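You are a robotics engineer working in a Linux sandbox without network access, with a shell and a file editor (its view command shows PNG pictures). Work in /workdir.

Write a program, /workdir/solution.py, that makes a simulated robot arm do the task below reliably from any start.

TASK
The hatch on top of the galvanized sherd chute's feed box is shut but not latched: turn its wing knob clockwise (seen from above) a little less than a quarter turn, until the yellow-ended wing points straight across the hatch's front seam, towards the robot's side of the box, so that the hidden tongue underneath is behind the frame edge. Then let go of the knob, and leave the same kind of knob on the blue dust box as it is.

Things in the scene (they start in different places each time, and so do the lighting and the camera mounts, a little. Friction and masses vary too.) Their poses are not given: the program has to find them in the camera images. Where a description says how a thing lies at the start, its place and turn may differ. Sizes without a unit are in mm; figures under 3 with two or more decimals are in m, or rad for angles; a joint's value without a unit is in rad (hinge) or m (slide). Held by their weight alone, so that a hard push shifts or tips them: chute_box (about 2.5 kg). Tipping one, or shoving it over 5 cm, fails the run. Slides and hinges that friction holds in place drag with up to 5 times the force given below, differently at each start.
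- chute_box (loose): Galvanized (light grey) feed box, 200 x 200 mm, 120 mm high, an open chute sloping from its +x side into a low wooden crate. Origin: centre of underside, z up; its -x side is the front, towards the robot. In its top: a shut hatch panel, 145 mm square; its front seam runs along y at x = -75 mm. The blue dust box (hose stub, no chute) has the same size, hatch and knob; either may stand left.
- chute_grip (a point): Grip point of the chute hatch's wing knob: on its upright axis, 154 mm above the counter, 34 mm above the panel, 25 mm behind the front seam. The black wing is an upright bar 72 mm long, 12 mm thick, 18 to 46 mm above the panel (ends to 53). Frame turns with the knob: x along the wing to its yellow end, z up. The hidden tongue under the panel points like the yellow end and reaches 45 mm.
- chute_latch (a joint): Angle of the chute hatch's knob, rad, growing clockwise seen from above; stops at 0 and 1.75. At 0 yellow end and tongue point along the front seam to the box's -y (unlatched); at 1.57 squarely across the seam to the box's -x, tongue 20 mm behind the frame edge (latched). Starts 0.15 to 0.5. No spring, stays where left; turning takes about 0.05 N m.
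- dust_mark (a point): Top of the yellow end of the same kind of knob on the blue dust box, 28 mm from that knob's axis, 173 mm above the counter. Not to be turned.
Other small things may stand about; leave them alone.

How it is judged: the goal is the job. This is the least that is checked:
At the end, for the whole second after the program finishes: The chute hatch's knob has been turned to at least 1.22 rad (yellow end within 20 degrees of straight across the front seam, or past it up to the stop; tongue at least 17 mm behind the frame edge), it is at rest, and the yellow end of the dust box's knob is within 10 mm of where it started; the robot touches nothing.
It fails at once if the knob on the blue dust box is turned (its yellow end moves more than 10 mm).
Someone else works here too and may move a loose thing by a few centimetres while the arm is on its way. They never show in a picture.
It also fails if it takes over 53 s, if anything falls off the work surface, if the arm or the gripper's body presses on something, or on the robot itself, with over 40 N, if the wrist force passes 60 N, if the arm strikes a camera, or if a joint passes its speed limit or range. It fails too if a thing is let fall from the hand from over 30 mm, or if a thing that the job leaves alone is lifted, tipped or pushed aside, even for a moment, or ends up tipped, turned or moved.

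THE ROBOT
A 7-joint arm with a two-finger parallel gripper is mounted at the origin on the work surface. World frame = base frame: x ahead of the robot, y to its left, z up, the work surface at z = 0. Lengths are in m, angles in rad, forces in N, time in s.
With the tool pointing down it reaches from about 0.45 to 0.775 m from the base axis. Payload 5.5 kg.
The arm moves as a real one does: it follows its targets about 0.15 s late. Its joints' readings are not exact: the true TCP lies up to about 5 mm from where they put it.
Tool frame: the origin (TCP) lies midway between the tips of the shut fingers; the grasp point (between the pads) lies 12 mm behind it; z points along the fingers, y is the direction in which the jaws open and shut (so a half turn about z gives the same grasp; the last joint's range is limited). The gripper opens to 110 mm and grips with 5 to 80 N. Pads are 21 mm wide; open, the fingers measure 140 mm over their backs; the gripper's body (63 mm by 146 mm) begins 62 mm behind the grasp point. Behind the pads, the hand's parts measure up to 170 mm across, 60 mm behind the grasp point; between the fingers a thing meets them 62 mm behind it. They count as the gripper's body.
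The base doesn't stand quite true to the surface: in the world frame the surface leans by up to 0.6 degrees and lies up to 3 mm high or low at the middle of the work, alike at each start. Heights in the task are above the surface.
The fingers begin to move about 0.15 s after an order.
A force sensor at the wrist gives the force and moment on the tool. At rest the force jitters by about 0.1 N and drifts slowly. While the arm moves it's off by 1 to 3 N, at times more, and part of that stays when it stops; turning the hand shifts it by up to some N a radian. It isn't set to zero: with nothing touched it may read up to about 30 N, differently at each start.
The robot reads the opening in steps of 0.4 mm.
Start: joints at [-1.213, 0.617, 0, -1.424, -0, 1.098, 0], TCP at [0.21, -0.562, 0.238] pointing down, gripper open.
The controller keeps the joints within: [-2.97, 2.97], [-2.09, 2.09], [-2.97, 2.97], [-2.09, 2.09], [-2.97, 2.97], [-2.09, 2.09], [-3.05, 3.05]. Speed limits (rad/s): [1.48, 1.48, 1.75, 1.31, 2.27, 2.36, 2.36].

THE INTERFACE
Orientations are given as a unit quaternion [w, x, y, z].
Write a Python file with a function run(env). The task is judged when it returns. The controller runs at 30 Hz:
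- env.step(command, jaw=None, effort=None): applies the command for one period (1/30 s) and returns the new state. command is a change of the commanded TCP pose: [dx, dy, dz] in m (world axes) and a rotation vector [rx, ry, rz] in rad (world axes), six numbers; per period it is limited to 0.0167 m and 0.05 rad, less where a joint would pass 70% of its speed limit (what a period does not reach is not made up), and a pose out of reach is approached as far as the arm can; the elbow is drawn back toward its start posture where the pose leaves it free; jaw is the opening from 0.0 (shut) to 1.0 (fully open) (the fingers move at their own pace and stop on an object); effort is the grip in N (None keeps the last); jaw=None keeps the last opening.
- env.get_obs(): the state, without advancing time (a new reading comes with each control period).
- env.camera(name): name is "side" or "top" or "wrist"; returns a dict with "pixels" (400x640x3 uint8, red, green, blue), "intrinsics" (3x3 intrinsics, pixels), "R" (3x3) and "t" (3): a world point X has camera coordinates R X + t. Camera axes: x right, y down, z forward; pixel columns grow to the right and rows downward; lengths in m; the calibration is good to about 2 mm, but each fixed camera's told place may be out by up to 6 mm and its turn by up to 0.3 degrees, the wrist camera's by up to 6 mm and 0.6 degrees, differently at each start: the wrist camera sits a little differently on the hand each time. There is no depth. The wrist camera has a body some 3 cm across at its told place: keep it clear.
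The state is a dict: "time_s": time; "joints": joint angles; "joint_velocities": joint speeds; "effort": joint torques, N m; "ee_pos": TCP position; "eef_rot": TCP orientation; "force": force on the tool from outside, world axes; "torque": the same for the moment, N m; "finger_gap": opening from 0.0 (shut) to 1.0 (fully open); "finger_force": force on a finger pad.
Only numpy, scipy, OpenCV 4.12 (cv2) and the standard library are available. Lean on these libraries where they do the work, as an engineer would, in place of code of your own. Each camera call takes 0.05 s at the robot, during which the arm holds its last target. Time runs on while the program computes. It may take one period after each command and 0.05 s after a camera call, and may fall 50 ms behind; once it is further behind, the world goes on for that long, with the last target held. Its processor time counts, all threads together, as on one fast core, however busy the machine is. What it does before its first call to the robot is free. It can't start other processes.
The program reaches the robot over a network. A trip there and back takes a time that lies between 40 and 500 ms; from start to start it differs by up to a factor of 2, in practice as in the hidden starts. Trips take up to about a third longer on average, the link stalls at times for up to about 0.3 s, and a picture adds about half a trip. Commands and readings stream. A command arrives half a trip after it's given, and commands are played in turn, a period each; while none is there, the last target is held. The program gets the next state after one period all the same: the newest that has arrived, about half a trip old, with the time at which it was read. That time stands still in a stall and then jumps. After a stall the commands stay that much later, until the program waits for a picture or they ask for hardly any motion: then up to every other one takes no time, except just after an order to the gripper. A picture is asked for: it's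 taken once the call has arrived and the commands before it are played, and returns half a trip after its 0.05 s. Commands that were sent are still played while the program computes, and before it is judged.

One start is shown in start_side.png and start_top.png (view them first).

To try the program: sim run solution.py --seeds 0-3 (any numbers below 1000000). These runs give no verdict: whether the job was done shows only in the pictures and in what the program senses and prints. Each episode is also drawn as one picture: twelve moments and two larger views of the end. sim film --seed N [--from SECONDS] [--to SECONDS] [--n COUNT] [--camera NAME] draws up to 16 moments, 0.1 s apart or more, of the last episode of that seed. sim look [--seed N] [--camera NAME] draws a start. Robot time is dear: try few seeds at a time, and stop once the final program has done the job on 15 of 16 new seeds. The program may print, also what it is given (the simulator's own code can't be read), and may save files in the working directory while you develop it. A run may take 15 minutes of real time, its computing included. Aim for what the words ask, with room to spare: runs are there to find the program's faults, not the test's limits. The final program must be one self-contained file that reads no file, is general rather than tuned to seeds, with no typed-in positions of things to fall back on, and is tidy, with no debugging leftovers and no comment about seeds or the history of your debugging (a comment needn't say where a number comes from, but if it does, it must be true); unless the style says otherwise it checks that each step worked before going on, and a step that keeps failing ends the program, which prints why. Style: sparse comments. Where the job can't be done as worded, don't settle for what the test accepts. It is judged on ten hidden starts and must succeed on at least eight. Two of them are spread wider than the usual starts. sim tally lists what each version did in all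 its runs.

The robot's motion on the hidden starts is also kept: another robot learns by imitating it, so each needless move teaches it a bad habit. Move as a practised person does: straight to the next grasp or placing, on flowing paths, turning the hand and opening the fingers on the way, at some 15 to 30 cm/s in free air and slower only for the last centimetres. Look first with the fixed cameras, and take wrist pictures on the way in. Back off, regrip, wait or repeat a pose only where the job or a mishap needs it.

View /workdir/start_side.png

View /workdir/start_top.png

```bash
cd /workdir; ls -la; sim --help; sim run --help; sim look --help; python3 -c "import sys;print(sys.version)"; nproc
```

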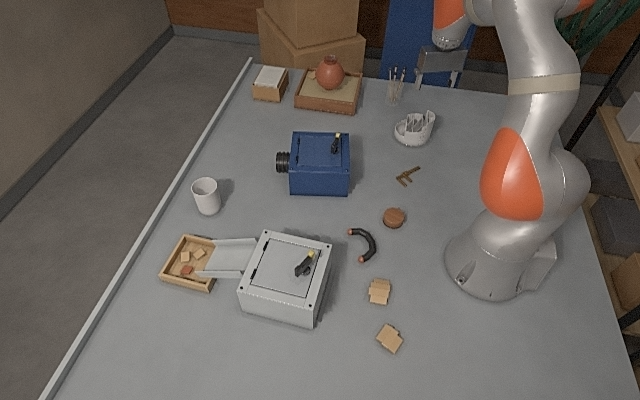

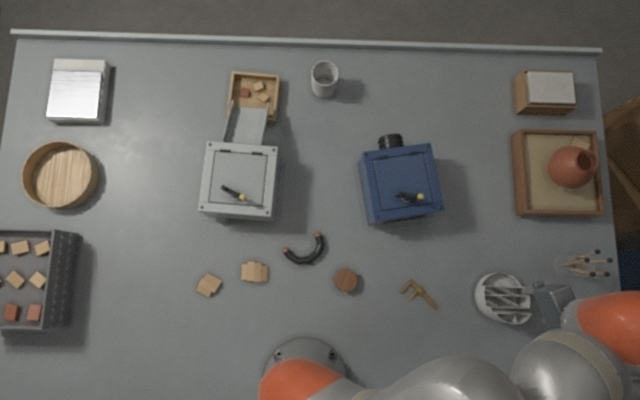

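```text
total 668
drwxr-xr-x  3 agent agent   4096 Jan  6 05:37 .
drwxr-xr-x 23 root  root    4096 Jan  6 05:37 ..
drwxr-xr-x  2 agent agent   4096 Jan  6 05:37 pics
-rw-r--r--  1 agent agent 364846 Jan  1  1970 start_side.png
-rw-r--r--  1 agent agent 300428 Jan  1  1970 start_top.png
usage: sim [-h] {run,look,film,tally} ...

positional arguments:
  {run,look,film,tally}

options:
  -h, --help            show this help message and exit
usage: sim run [-h] [--seeds SEEDS] [--film] program

positional arguments:
  program

options:
  -h, --help     show this help message and exit
  --seeds SEEDS
  --film
usage: sim look [-h] [--seed SEED] [--camera CAMERA]

options:
  -h, --help       show this help message and exit
  --seed SEED
  --camera CAMERA
3.13.15 (main, Aug  5 2026, 12:25:43) [GCC 15.3.0]
4
```

```bash
cd /workdir; for s in 0 1 2 3 4 5; do sim look --seed $s; done; sim look --seed 0 --camera wrist; ls pics; sim tally
```

```text
picture: /workdir/pics/look_1.png
picture: /workdir/pics/look_2.png
picture: /workdir/pics/look_3.png
picture: /workdir/pics/look_4.png
picture: /workdir/pics/look_5.png
picture: /workdir/pics/look_6.png
picture: /workdir/pics/look_7.png
look_1.png
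look_2.png
look_3.png
look_4.png
look_5.png
look_6.png
look_7.png
no runs yet
```

```bash
cd /workdir; python3 -c "
import cv2,numpy as np
for i in range(1,8): print(cv2.imread(f'pics/look_{i}.png').shape)
"
```

View /workdir/pics/look_1.png

View /workdir/pics/look_7.png

```text
(400, 640, 3)
(400, 640, 3)
(400, 640, 3)
(400, 640, 3)
(400, 640, 3)
(400, 640, 3)
(400, 640, 3)
```

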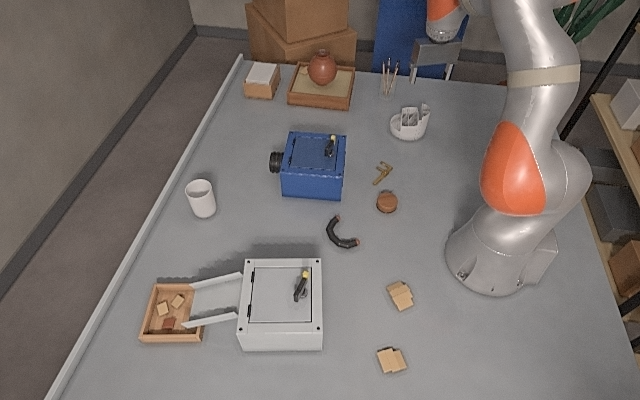

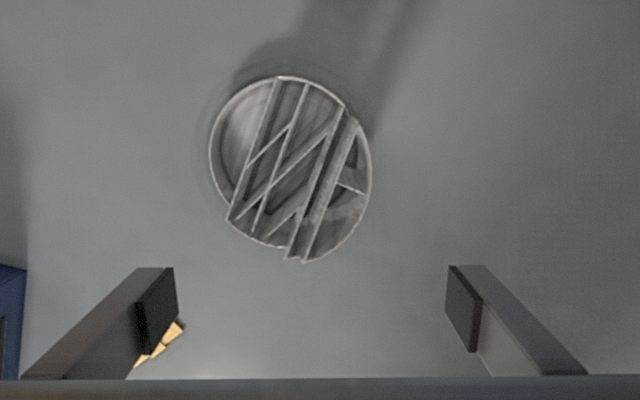

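```bash
cd /workdir; mkdir -p dev; cat > dev/probe.py <<'E'
import numpy as np, pickle, time
def run(env):
    o=env.get_obs(); print(o)
    d={'obs':o}
    for n in ['top','side','wrist']:
        c=env.camera(n); d[n]=c
        print(n,{k:v for k,v in c.items() if k!='pixels'}, -np.array(c['R']).T@np.array(c['t']), env.get_obs()['time_s'])
    for i in range(10):
        print(env.step([0]*6)['time_s'])
    pickle.dump(d,open(f'/workdir/dev/probe_{time.time_ns()}.pkl','wb'))
E
sim run dev/probe.py --seeds 0; ls dev
for s in $(seq 0 11); do sim look --seed $s --camera top; done >/dev/null
python3 -c "
import cv2,numpy as np
im=[cv2.imread(f'pics/look_{i}.png') for i in range(8,20)]
cv2.imwrite('dev/m.png',np.vstack([np.hstack(im[i*3:i*3+3]) for i in range(4)]))
"
```

View /workdir/dev/m.png

```text
seed 0: ran (2.9 s)
  peaks (forces smoothed over 0.04 s; joint_speed as a share of its limit): {'wrist_N': 0.03, 'joint_speed': 0.0}
  printed:
    {'time_s': 0.0, 'joints': array([-1.21301007e+00,  6.17294442e-01,  1.92929395e-05, -1.42439577e+00,
            2.69908989e-08,  1.09827504e+00,  1.91432308e-05]), 'joint_velocities': array([-0.00327971, -0.00110686, -0.00260168,  0.00014412,  0.00103106,
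            0.00456877,  0.00047896]), 'effort': array([ 1.12010953e-01, -6.04552468e+01, -3.80547108e-01,  2.45271299e+01,
           -6.14157919e-01,  4.24641055e-02,  2.86504037e-02]), 'ee_pos': array([ 0.21014353, -0.56203423,  0.2375151 ]), 'eef_rot': array([ 6.71769200e-04,  5.70000549e-01,  8.21643908e-01, -4.59198357e-04]), 'force': array([  4.83144863,   9.22848018, -15.45403172]), 'torque': array([ 0.32231284, -0.31349594, -0.08778654]), 'finger_force': 0.0, 'finger_gap': 1.0014117647058824}
    top {'intrinsics': array([[421.10050735,   0.        , 322.09803343],
           [  0.        , 421.10050735, 200.18264815],
           [  0.        ,   0.        ,   1.        ]]), 'R': array([[-0.00730544, -0.99993841,  0.0083553 ],
           [-0.9854741 ,  0.00578155, -0.16972737],
           [ 0.16966861, -0.00947386, -0.98545563]]), 't': array([-0.03099533,  0.52193985,  1.17767266])} [ 0.31431768 -0.02285394  1.24939061] 0.2667
    side {'intrinsics': array([[388.08933956,   0.        , 319.39211465],
           [  0.        , 388.08933956, 201.85153112],
           [  0.        ,   0.        ,   1.        ]]), 'R': array([[-0.9864867 , -0.16316777,  0.01484171],
           [-0.13478951,  0.75673107, -0.63967951],
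           [ 0.0931439 , -0.63303583, -0.76849844]]), 't': array([0.49447801, 0.17062272, 1.16727829])} [0.40206928 0.69049634 0.9988565 ] 0.65
    wrist {'intrinsics': array([[370.64753065,   0.        , 323.09804027],
           [  0.        , 370.64753065, 205.27132896],
           [  0.        ,   0.        ,   1.        ]]), 'R': array([[-9.36694838e-01, -3.50146776e-01, -1.24963013e-04],
           [-3.36027482e-01,  8.98823184e-01,  2.81429238e-01],
           [-9.84292204e-02,  2.63655305e-01, -9.59581976e-01]]), 't': array([-0.00643454,  0.53973854,  0.5483959 ])} [ 0.22931796 -0.63197004  0.37433181] 1.025
    1.075
    1.0917
    1.1333
    1.1667
    1.2
    1.2167
    1.25
    1.2917
    1.3333
    1.35
seed 0 drawn, picture: /workdir/pics/film_1_0.png
1 run
probe.py
probe_1799213898362990028.pkl
```

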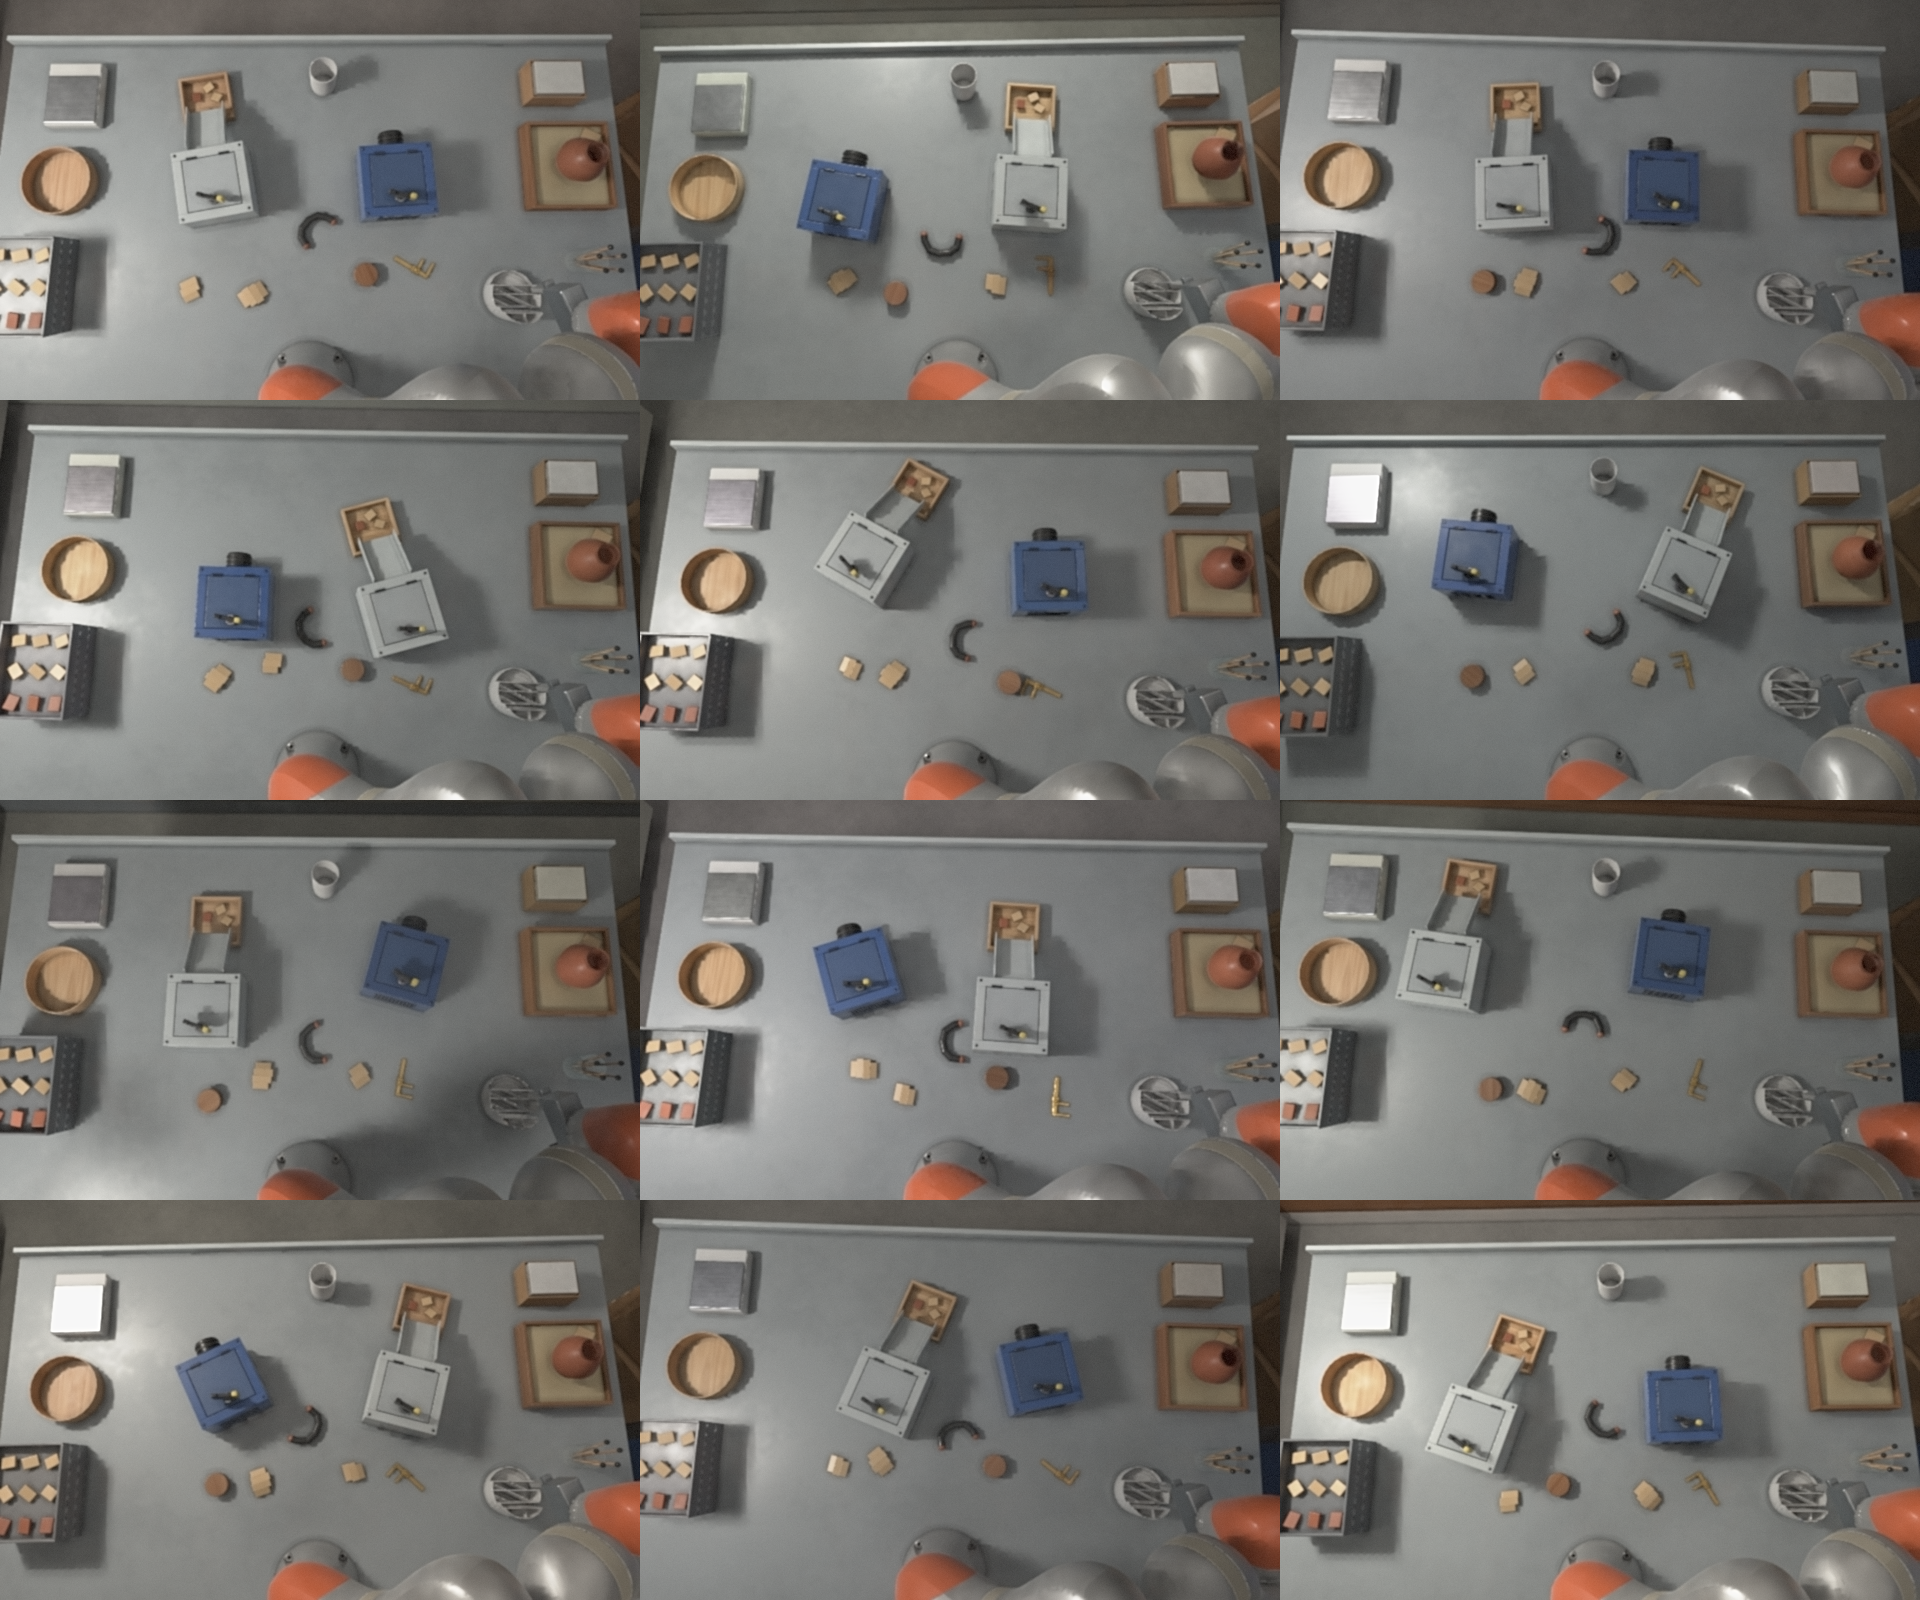

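```bash
cd /workdir; cat > dev/v.py <<'E'
import cv2,numpy as np,pickle,glob
d=pickle.load(open(glob.glob('dev/probe_*.pkl')[0],'rb'))
out=[]
for n in ['top','side']:
    c=d[n];K,R,t=c['intrinsics'],c['R'],c['t']
    s=0.0005;A=np.array([[0,-s,.75],[-s,0,.45],[0,0,.12]])
    M=R@A;M[:,2]+=t
    out.append(cv2.warpPerspective(c['pixels'],K@M,(1800,700),flags=cv2.INTER_CUBIC|cv2.WARP_INVERSE_MAP))
cv2.imwrite('dev/m.png',np.vstack(out)[...,::-1])
E
python3 dev/v.py
```

View /workdir/dev/m.png

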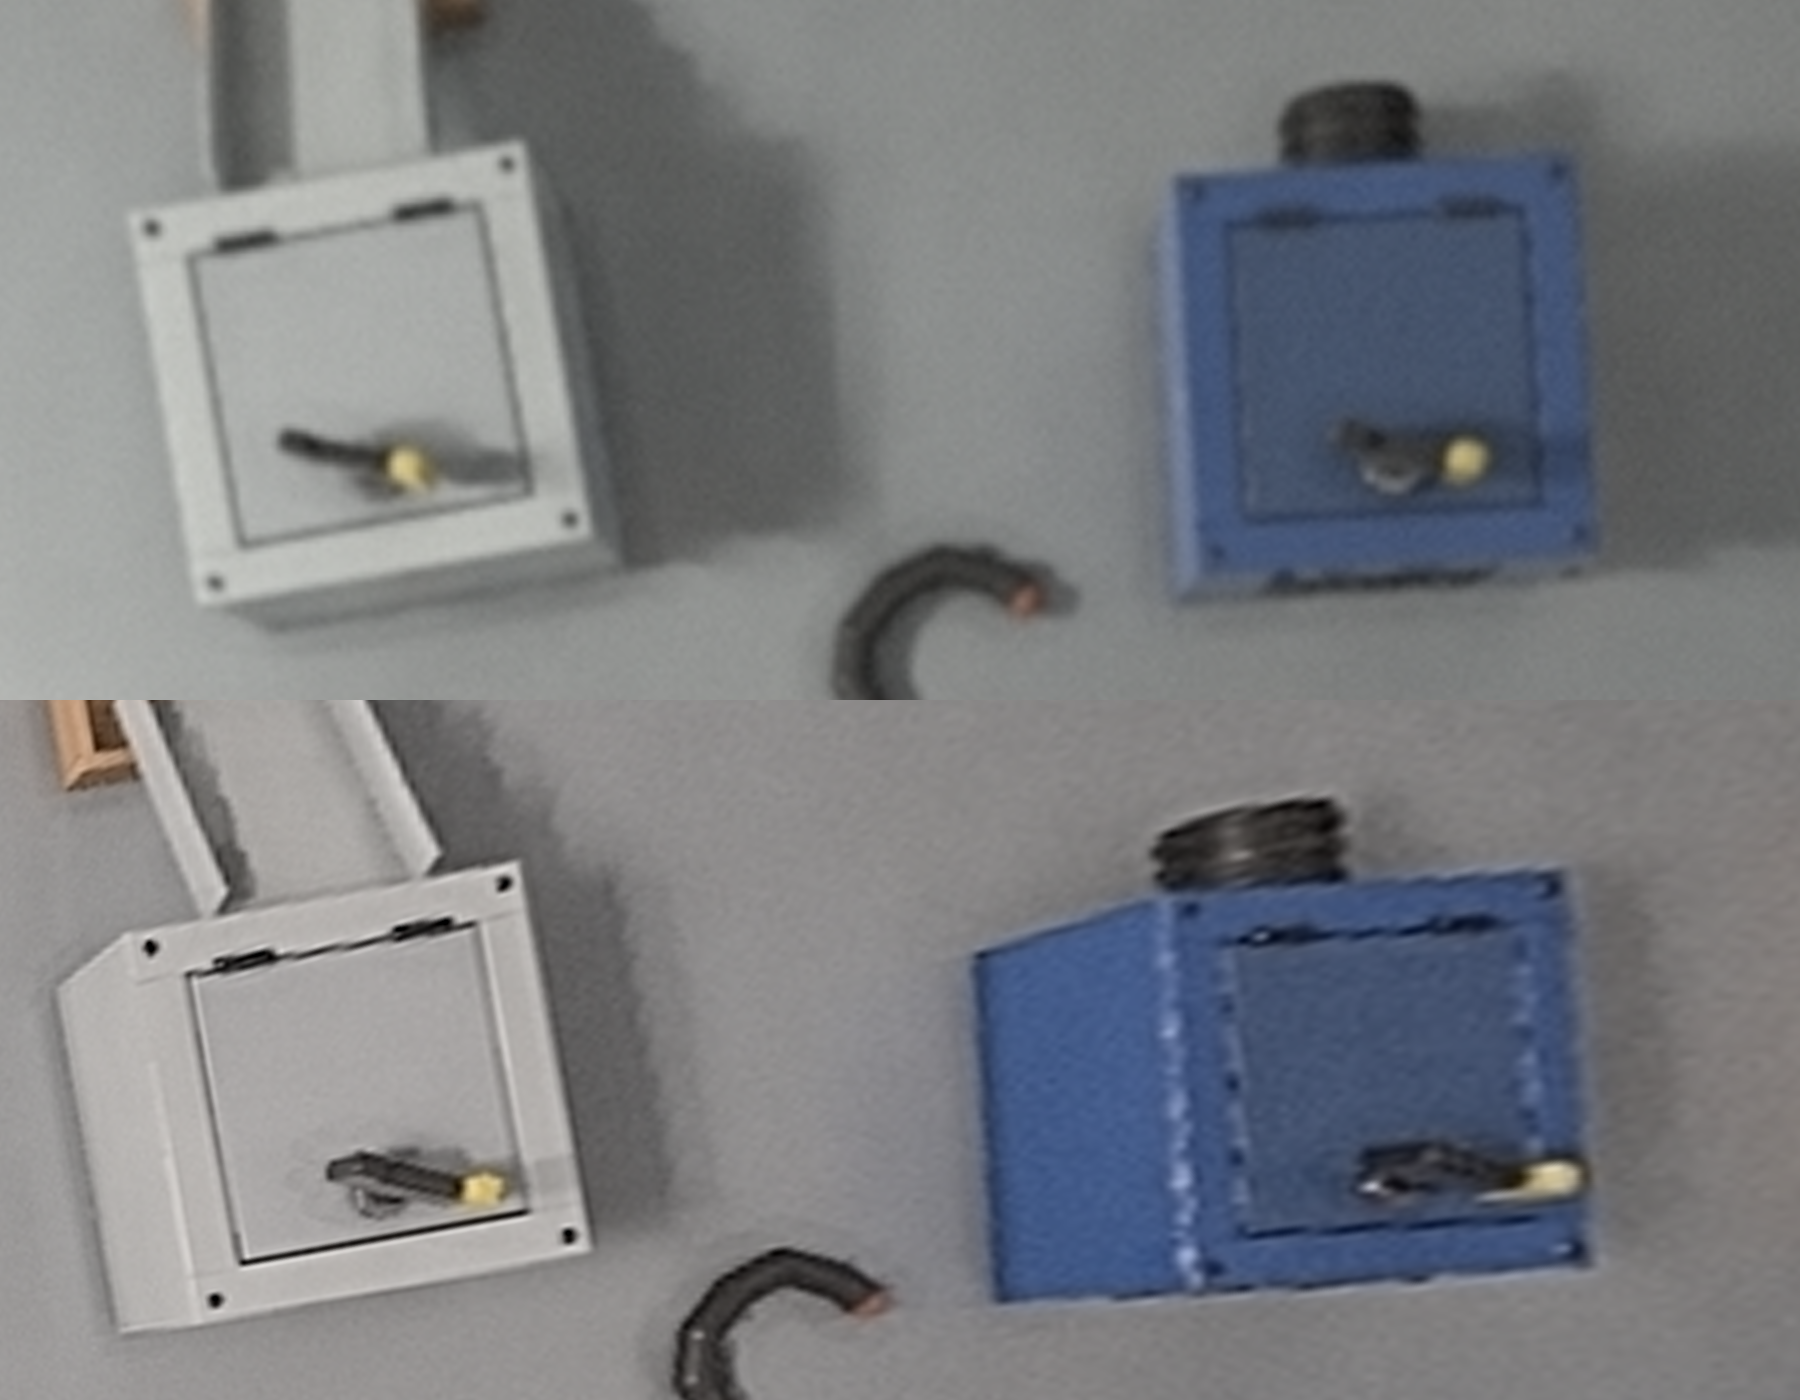

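```bash
cd /workdir; cat > dev/coarse.py <<'E'
import cv2,numpy as np
from scipy.spatial.transform import Rotation as Rot
def rz(a): return Rot.from_euler('z',a).as_matrix()
def rectify(c,img,centre,yaw,half,s,z):
    n=(int(2*half[0]/s)+1,int(2*half[1]/s)+1)
    A=np.array([[s,0,-half[0]],[0,s,-half[1]],[0,0,0]]);A=rz(yaw)@A;A[:,2]+=[centre[0],centre[1],z]
    M=c['R']@A;M[:,2]+=c['t']
    return cv2.warpPerspective(img,c['intrinsics']@M,n,flags=cv2.INTER_LINEAR|cv2.WARP_INVERSE_MAP),A
def templ(yaw,s):
    g=np.arange(-.13,.1301,s);X,Y=np.meshgrid(g,g)
    x=abs(X*np.cos(yaw)+Y*np.sin(yaw));y=abs(-X*np.sin(yaw)+Y*np.cos(yaw))
    T=np.exp(-.5*((np.maximum(x,y)-.0737)/.003)**2)+np.exp(-.5*((x-.09)**2+(y-.09)**2)/.004**2)
    return T.astype(np.float32)
def coarse(c):
    s=.003
    im,A=rectify(c,c['pixels'],(.6,0),0,(.36,.66),s,.12)
    f=im.astype(np.float32);g=np.log(f.mean(2)+10)
    d=np.minimum(cv2.morphologyEx(g,cv2.MORPH_BLACKHAT,np.ones((5,5))),.25)
    blue=cv2.blur(((f[...,2]-f[...,0])/(f.sum(2)+1)>.12).astype(np.float32),(50,50))
    best=[]
    for yaw in np.radians(np.arange(-45,45,3)):
        T=templ(yaw,s);h=len(T)//2
        r=cv2.matchTemplate(d,T,cv2.TM_CCOEFF_NORMED)
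        r[blue[h:h+r.shape[0],h:h+r.shape[1]]>.3]=0
        _,v,_,p=cv2.minMaxLoc(r)
        best.append((v,(A@[p[0]+h,p[1]+h,1])[:2],yaw))
    return max(best,key=lambda b:b[0])
E
cat dev/coarse.py > dev/p2.py; cat >> dev/p2.py <<'E'
import pickle,time
def run(env):
    o=env.get_obs(); D={'top':env.camera('top'),'w':[],'log':[]}
    v,c,yaw=coarse(D['top']);print(v,c,yaw)
    k=c+rz(yaw)[:2,:2]@[-.05,0]
    p=o['ee_pos'].copy();R=Rot.from_quat(o['eef_rot'],scalar_first=True)
    m=R.as_matrix();psi=np.arctan2(m[1,0],m[0,0])
    def st(pp,ps,jaw=None):
        nonlocal p,R
        Rn=Rot.from_euler('z',ps)*Rot.from_euler('x',np.pi)
        o=env.step(np.r_[pp-p,(Rn*R.inv()).as_rotvec()],jaw);p=pp;R=Rn;D['log'].append((pp,ps,o))
    a=np.array([np.hypot(*p[:2]),np.arctan2(p[1],p[0]),p[2],psi]);ps=yaw+1.5*np.pi-.32
    b=np.array([np.hypot(*k),np.arctan2(k[1],k[0]),.27,ps])
    n=130
    for i in range(1,n+1):
        u=i/n;u=u*u*(3-2*u);q=a+(b-a)*u
        st(np.array([q[0]*np.cos(q[1]),q[0]*np.sin(q[1]),q[2]]),q[3])
    def pic():
        w=env.camera('wrist');D['w'].append((w,env.get_obs(),p.copy()));print(env.get_obs()['time_s'],env.get_obs()['ee_pos']-p)
    pic()
    for i in range(15):st(p,ps)
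    pic()
    for z,j in [(.22,1),(.19,.6),(.145,.6)]:
        p0=p.copy()
        for i in range(1,21):st(p0+(np.r_[k,z]-p0)*i/20,ps,j)
        for i in range(15):st(p,ps)
        pic()
    p0=p.copy()
    for i in range(1,21):st(p0+(np.r_[k,.22]-p0)*i/20,ps+0)
    for i in range(45):st(p,ps,0.11)
    pic()
    D['top2']=env.camera('top');D['side2']=env.camera('side')
    pickle.dump(D,open(f'/workdir/dev/p2_{time.time_ns()}.pkl','wb'))
E
python3 - <<'E'
import sys;sys.path.insert(0,'dev')
from coarse import *
import pickle,glob,time
c=pickle.load(open(glob.glob('dev/probe_*.pkl')[0],'rb'))['top']
for i in range(8,20):
    c['pixels']=cv2.imread(f'pics/look_{i}.png')[...,::-1].copy();t=time.process_time();print(coarse(c),time.process_time()-t)
E
```

```text
(0.6042020320892334, array([0.561, 0.27 ]), np.float64(0.15707963267948966)) 0.13140655899999998
(0.48492950201034546, array([ 0.534, -0.222]), np.float64(-0.05235987755982989)) 0.03248118200000005
(0.5221804976463318, array([0.534, 0.213]), np.float64(0.05235987755982989)) 0.03222089299999997
(0.5801396369934082, array([ 0.474, -0.252]), np.float64(0.2617993877991494)) 0.032703832000000044
(0.39763543009757996, array([0.639, 0.246]), np.float64(-0.5235987755982988)) 0.03252980200000011
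(0.5605795383453369, array([0.636, 0.324]), np.float64(-0.10471975511965978)) 0.032960033000000166
(0.5637893080711365, array([0.486, 0.291]), np.float64(0.0)) 0.0321176820000002
(0.5964397192001343, array([ 0.468, -0.168]), np.float64(-0.10471975511965978)) 0.03219012399999999
(0.5954610109329224, array([0.6  , 0.414]), np.float64(-0.15707963267948966)) 0.033239094000000025
(0.4846072793006897, array([0.561, 0.243]), np.float64(0.47123889803846897)) 0.032329912000000016
(0.5476313829421997, array([0.537, 0.183]), np.float64(-0.3665191429188092)) 0.03219179200000011
(0.37806200981140137, array([0.786, 0.456]), np.float64(0.0)) 0.032774972999999985
```

```bash
cd /workdir; python3 - <<'E'
import cv2
for i,pts in [(13,[(195,160),(405,170)]),(17,[(222,178),(405,185)]),(19,[(405,200),(195,215)]),(14,[(410,155),(205,205)])]:
    im=cv2.imread(f'pics/look_{i}.png')[...,::-1]
    print([im[y-5:y+5,x-10:x+10].mean((0,1)).round() for x,y in pts])
E
sim run dev/p2.py --seeds 0-1
```

```text
[array([ 85.,  96., 116.]), array([124., 128., 126.])]
[array([ 92., 103., 123.]), array([146., 147., 143.])]
[array([ 71.,  85., 108.]), array([183., 185., 180.])]
[array([63., 74., 93.]), array([147., 149., 147.])]
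seed 0: ran (15.32 s)
  peaks (forces smoothed over 0.04 s; joint_speed as a share of its limit): {'wrist_N': 1.47, 'joint_speed': 0.32}
  printed:
    0.600909948348999 [0.561 0.27 ] 0.15707963267948966
    4.9917 [ 3.75606590e-04 -7.04184814e-04 -2.73371946e-05]
    5.8917 [-1.34901395e-05  1.00056160e-05  2.78517071e-06]
    7.4583 [-2.02302606e-05  1.46606033e-05  2.81062445e-06]
    8.9833 [-1.34881680e-05  1.70573825e-05  1.04052731e-06]
    10.5917 [-1.15852723e-05  1.35062347e-06 -2.92350422e-06]
    13.175 [-1.30386862e-05  1.36120893e-05 -9.63691640e-06]
seed 1: ran (14.83 s)
  peaks (forces smoothed over 0.04 s; joint_speed as a share of its limit): {'wrist_N': 1.45, 'joint_speed': 0.21}
  printed:
    0.6113898158073425 [ 0.528 -0.213] -0.10471975511965978
    4.9083 [-8.90638682e-05 -3.96019188e-04 -1.85794156e-05]
    5.7667 [6.08876591e-07 2.59418657e-06 1.93509271e-06]
    7.275 [-5.52527792e-07 -1.58447155e-06  1.36935931e-05]
    8.7667 [5.44757130e-06 9.41579140e-06 1.12336131e-05]
    10.2917 [-2.02041623e-06  1.66828869e-06  1.68747652e-06]
    12.8 [-1.82093032e-07  2.29036108e-06  4.58178078e-06]
seed 0 drawn, picture: /workdir/pics/film_3_0.png
seed 1 drawn, picture: /workdir/pics/film_3_1.png
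2 run
```

```bash
cd /workdir; python3 - <<'E'
import cv2,numpy as np,pickle,glob
rows=[]
for f in sorted(glob.glob('dev/p2_*.pkl')):
    D=pickle.load(open(f,'rb'))
    im=[w[0]['pixels'] for w in D['w']]
    rows+=[np.hstack(im[:3]),np.hstack(im[3:])]
    from scipy.spatial.transform import Rotation as Rot
    for w,o,p in D['w']:
        R=Rot.from_quat(o['eef_rot'],scalar_first=True).as_matrix()
        print((R.T@(-w['R'].T@w['t']-o['ee_pos'])).round(4),Rot.from_matrix(w['R']@R).as_rotvec().round(4),o['finger_gap'],o['force'].round(1),o['joints'].round(2))
    print(w['intrinsics'])
    print([(round(o['time_s'],2),round(o['finger_gap'],2)) for _,_,o in D['log'][-45::2]])
cv2.imwrite('dev/m.png',np.vstack(rows)[...,::-1])
E
```

View /workdir/dev/m.png

```text
[-0.0709 -0.0074 -0.1366] [ 0.2259 -0.2239  1.5509] 1.0014117647058824 [ 1.1 -7.4 -3.9] [-0.65  0.43  0.32 -1.65 -0.15  1.08 -1.44]
[-0.0724 -0.0065 -0.1367] [ 0.2253 -0.225   1.559 ] 1.0014117647058824 [ 1.  -7.4 -3.8] [-0.61  0.43  0.27 -1.65 -0.12  1.08 -1.46]
[-0.0724 -0.0065 -0.1367] [ 0.2253 -0.2251  1.559 ] 1.0014117647058824 [ 1.3 -7.4 -3.9] [-0.54  0.48  0.17 -1.7  -0.1   0.96 -1.48]
[-0.0724 -0.0065 -0.1367] [ 0.2253 -0.2251  1.559 ] 0.5995294117647059 [ 1.  -7.4 -3.7] [-0.49  0.52  0.11 -1.72 -0.07  0.9  -1.5 ]
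[-0.0724 -0.0065 -0.1367] [ 0.2253 -0.2251  1.559 ] 0.5995294117647059 [ 1.1 -7.5 -4. ] [-0.46  0.6   0.07 -1.75 -0.05  0.8  -1.51]
[-0.0724 -0.0065 -0.1367] [ 0.2253 -0.2251  1.559 ] 0.10870588235294118 [ 1.3 -7.5 -4. ] [-0.44  0.48  0.04 -1.7  -0.02  0.96 -1.54]
[[370.64753065   0.         323.09804027]
 [  0.         370.64753065 205.27132896]
 [  0.           0.           1.        ]]
[(10.99, 0.6), (11.07, 0.6), (11.12, 0.6), (11.19, 0.6), (11.24, 0.6), (11.32, 0.59), (11.38, 0.44), (11.46, 0.21), (11.53, 0.14), (11.59, 0.12), (11.67, 0.11), (11.72, 0.11), (11.8, 0.11), (11.86, 0.11), (11.93, 0.11), (11.99, 0.11), (12.06, 0.11), (12.12, 0.11), (12.19, 0.11), (12.26, 0.11), (12.32, 0.11), (12.39, 0.11), (12.46, 0.11)]
[-0.0697 -0.0093 -0.1366] [ 0.226  -0.2237  1.5497] 1.0014117647058824 [  3.9   7.5 -15.6] [ 0.22  0.56  0.38 -1.48 -0.21  1.15 -0.78]
[-0.0724 -0.0065 -0.1367] [ 0.2253 -0.225   1.559 ] 1.0014117647058824 [  3.7   7.2 -15.6] [ 0.26  0.55  0.31 -1.48 -0.18  1.15 -0.81]
[-0.0724 -0.0065 -0.1367] [ 0.2253 -0.2251  1.559 ] 1.0014117647058824 [  3.7   7.5 -15.5] [ 0.34  0.59  0.2  -1.53 -0.13  1.03 -0.84]
[-0.0724 -0.0065 -0.1367] [ 0.2253 -0.2251  1.559 ] 0.5995294117647059 [  3.7   7.4 -15.4] [ 0.39  0.63  0.13 -1.55 -0.09  0.97 -0.87]
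[-0.0725 -0.0065 -0.1367] [ 0.2253 -0.225   1.559 ] 0.5995294117647059 [  4.    7.4 -15.3] [ 0.42  0.69  0.08 -1.57 -0.06  0.88 -0.89]
[-0.0724 -0.0065 -0.1367] [ 0.2253 -0.2251  1.559 ] 0.10870588235294118 [  4.1   7.4 -15.8] [ 0.45  0.59  0.04 -1.53 -0.02  1.03 -0.92]
[[370.64753065   0.         323.09804027]
 [  0.         370.64753065 205.27132896]
 [  0.           0.           1.        ]]
[(11.29, 0.6), (11.37, 0.6), (11.43, 0.6), (11.49, 0.6), (11.56, 0.6), (11.62, 0.6), (11.69, 0.54), (11.76, 0.34), (11.82, 0.17), (11.89, 0.13), (11.97, 0.11), (12.03, 0.11), (12.08, 0.11), (12.16, 0.11), (12.22, 0.11), (12.28, 0.11), (12.36, 0.11), (12.43, 0.11), (12.47, 0.11), (12.54, 0.11), (12.63, 0.11), (12.69, 0.11), (12.76, 0.11)]
```

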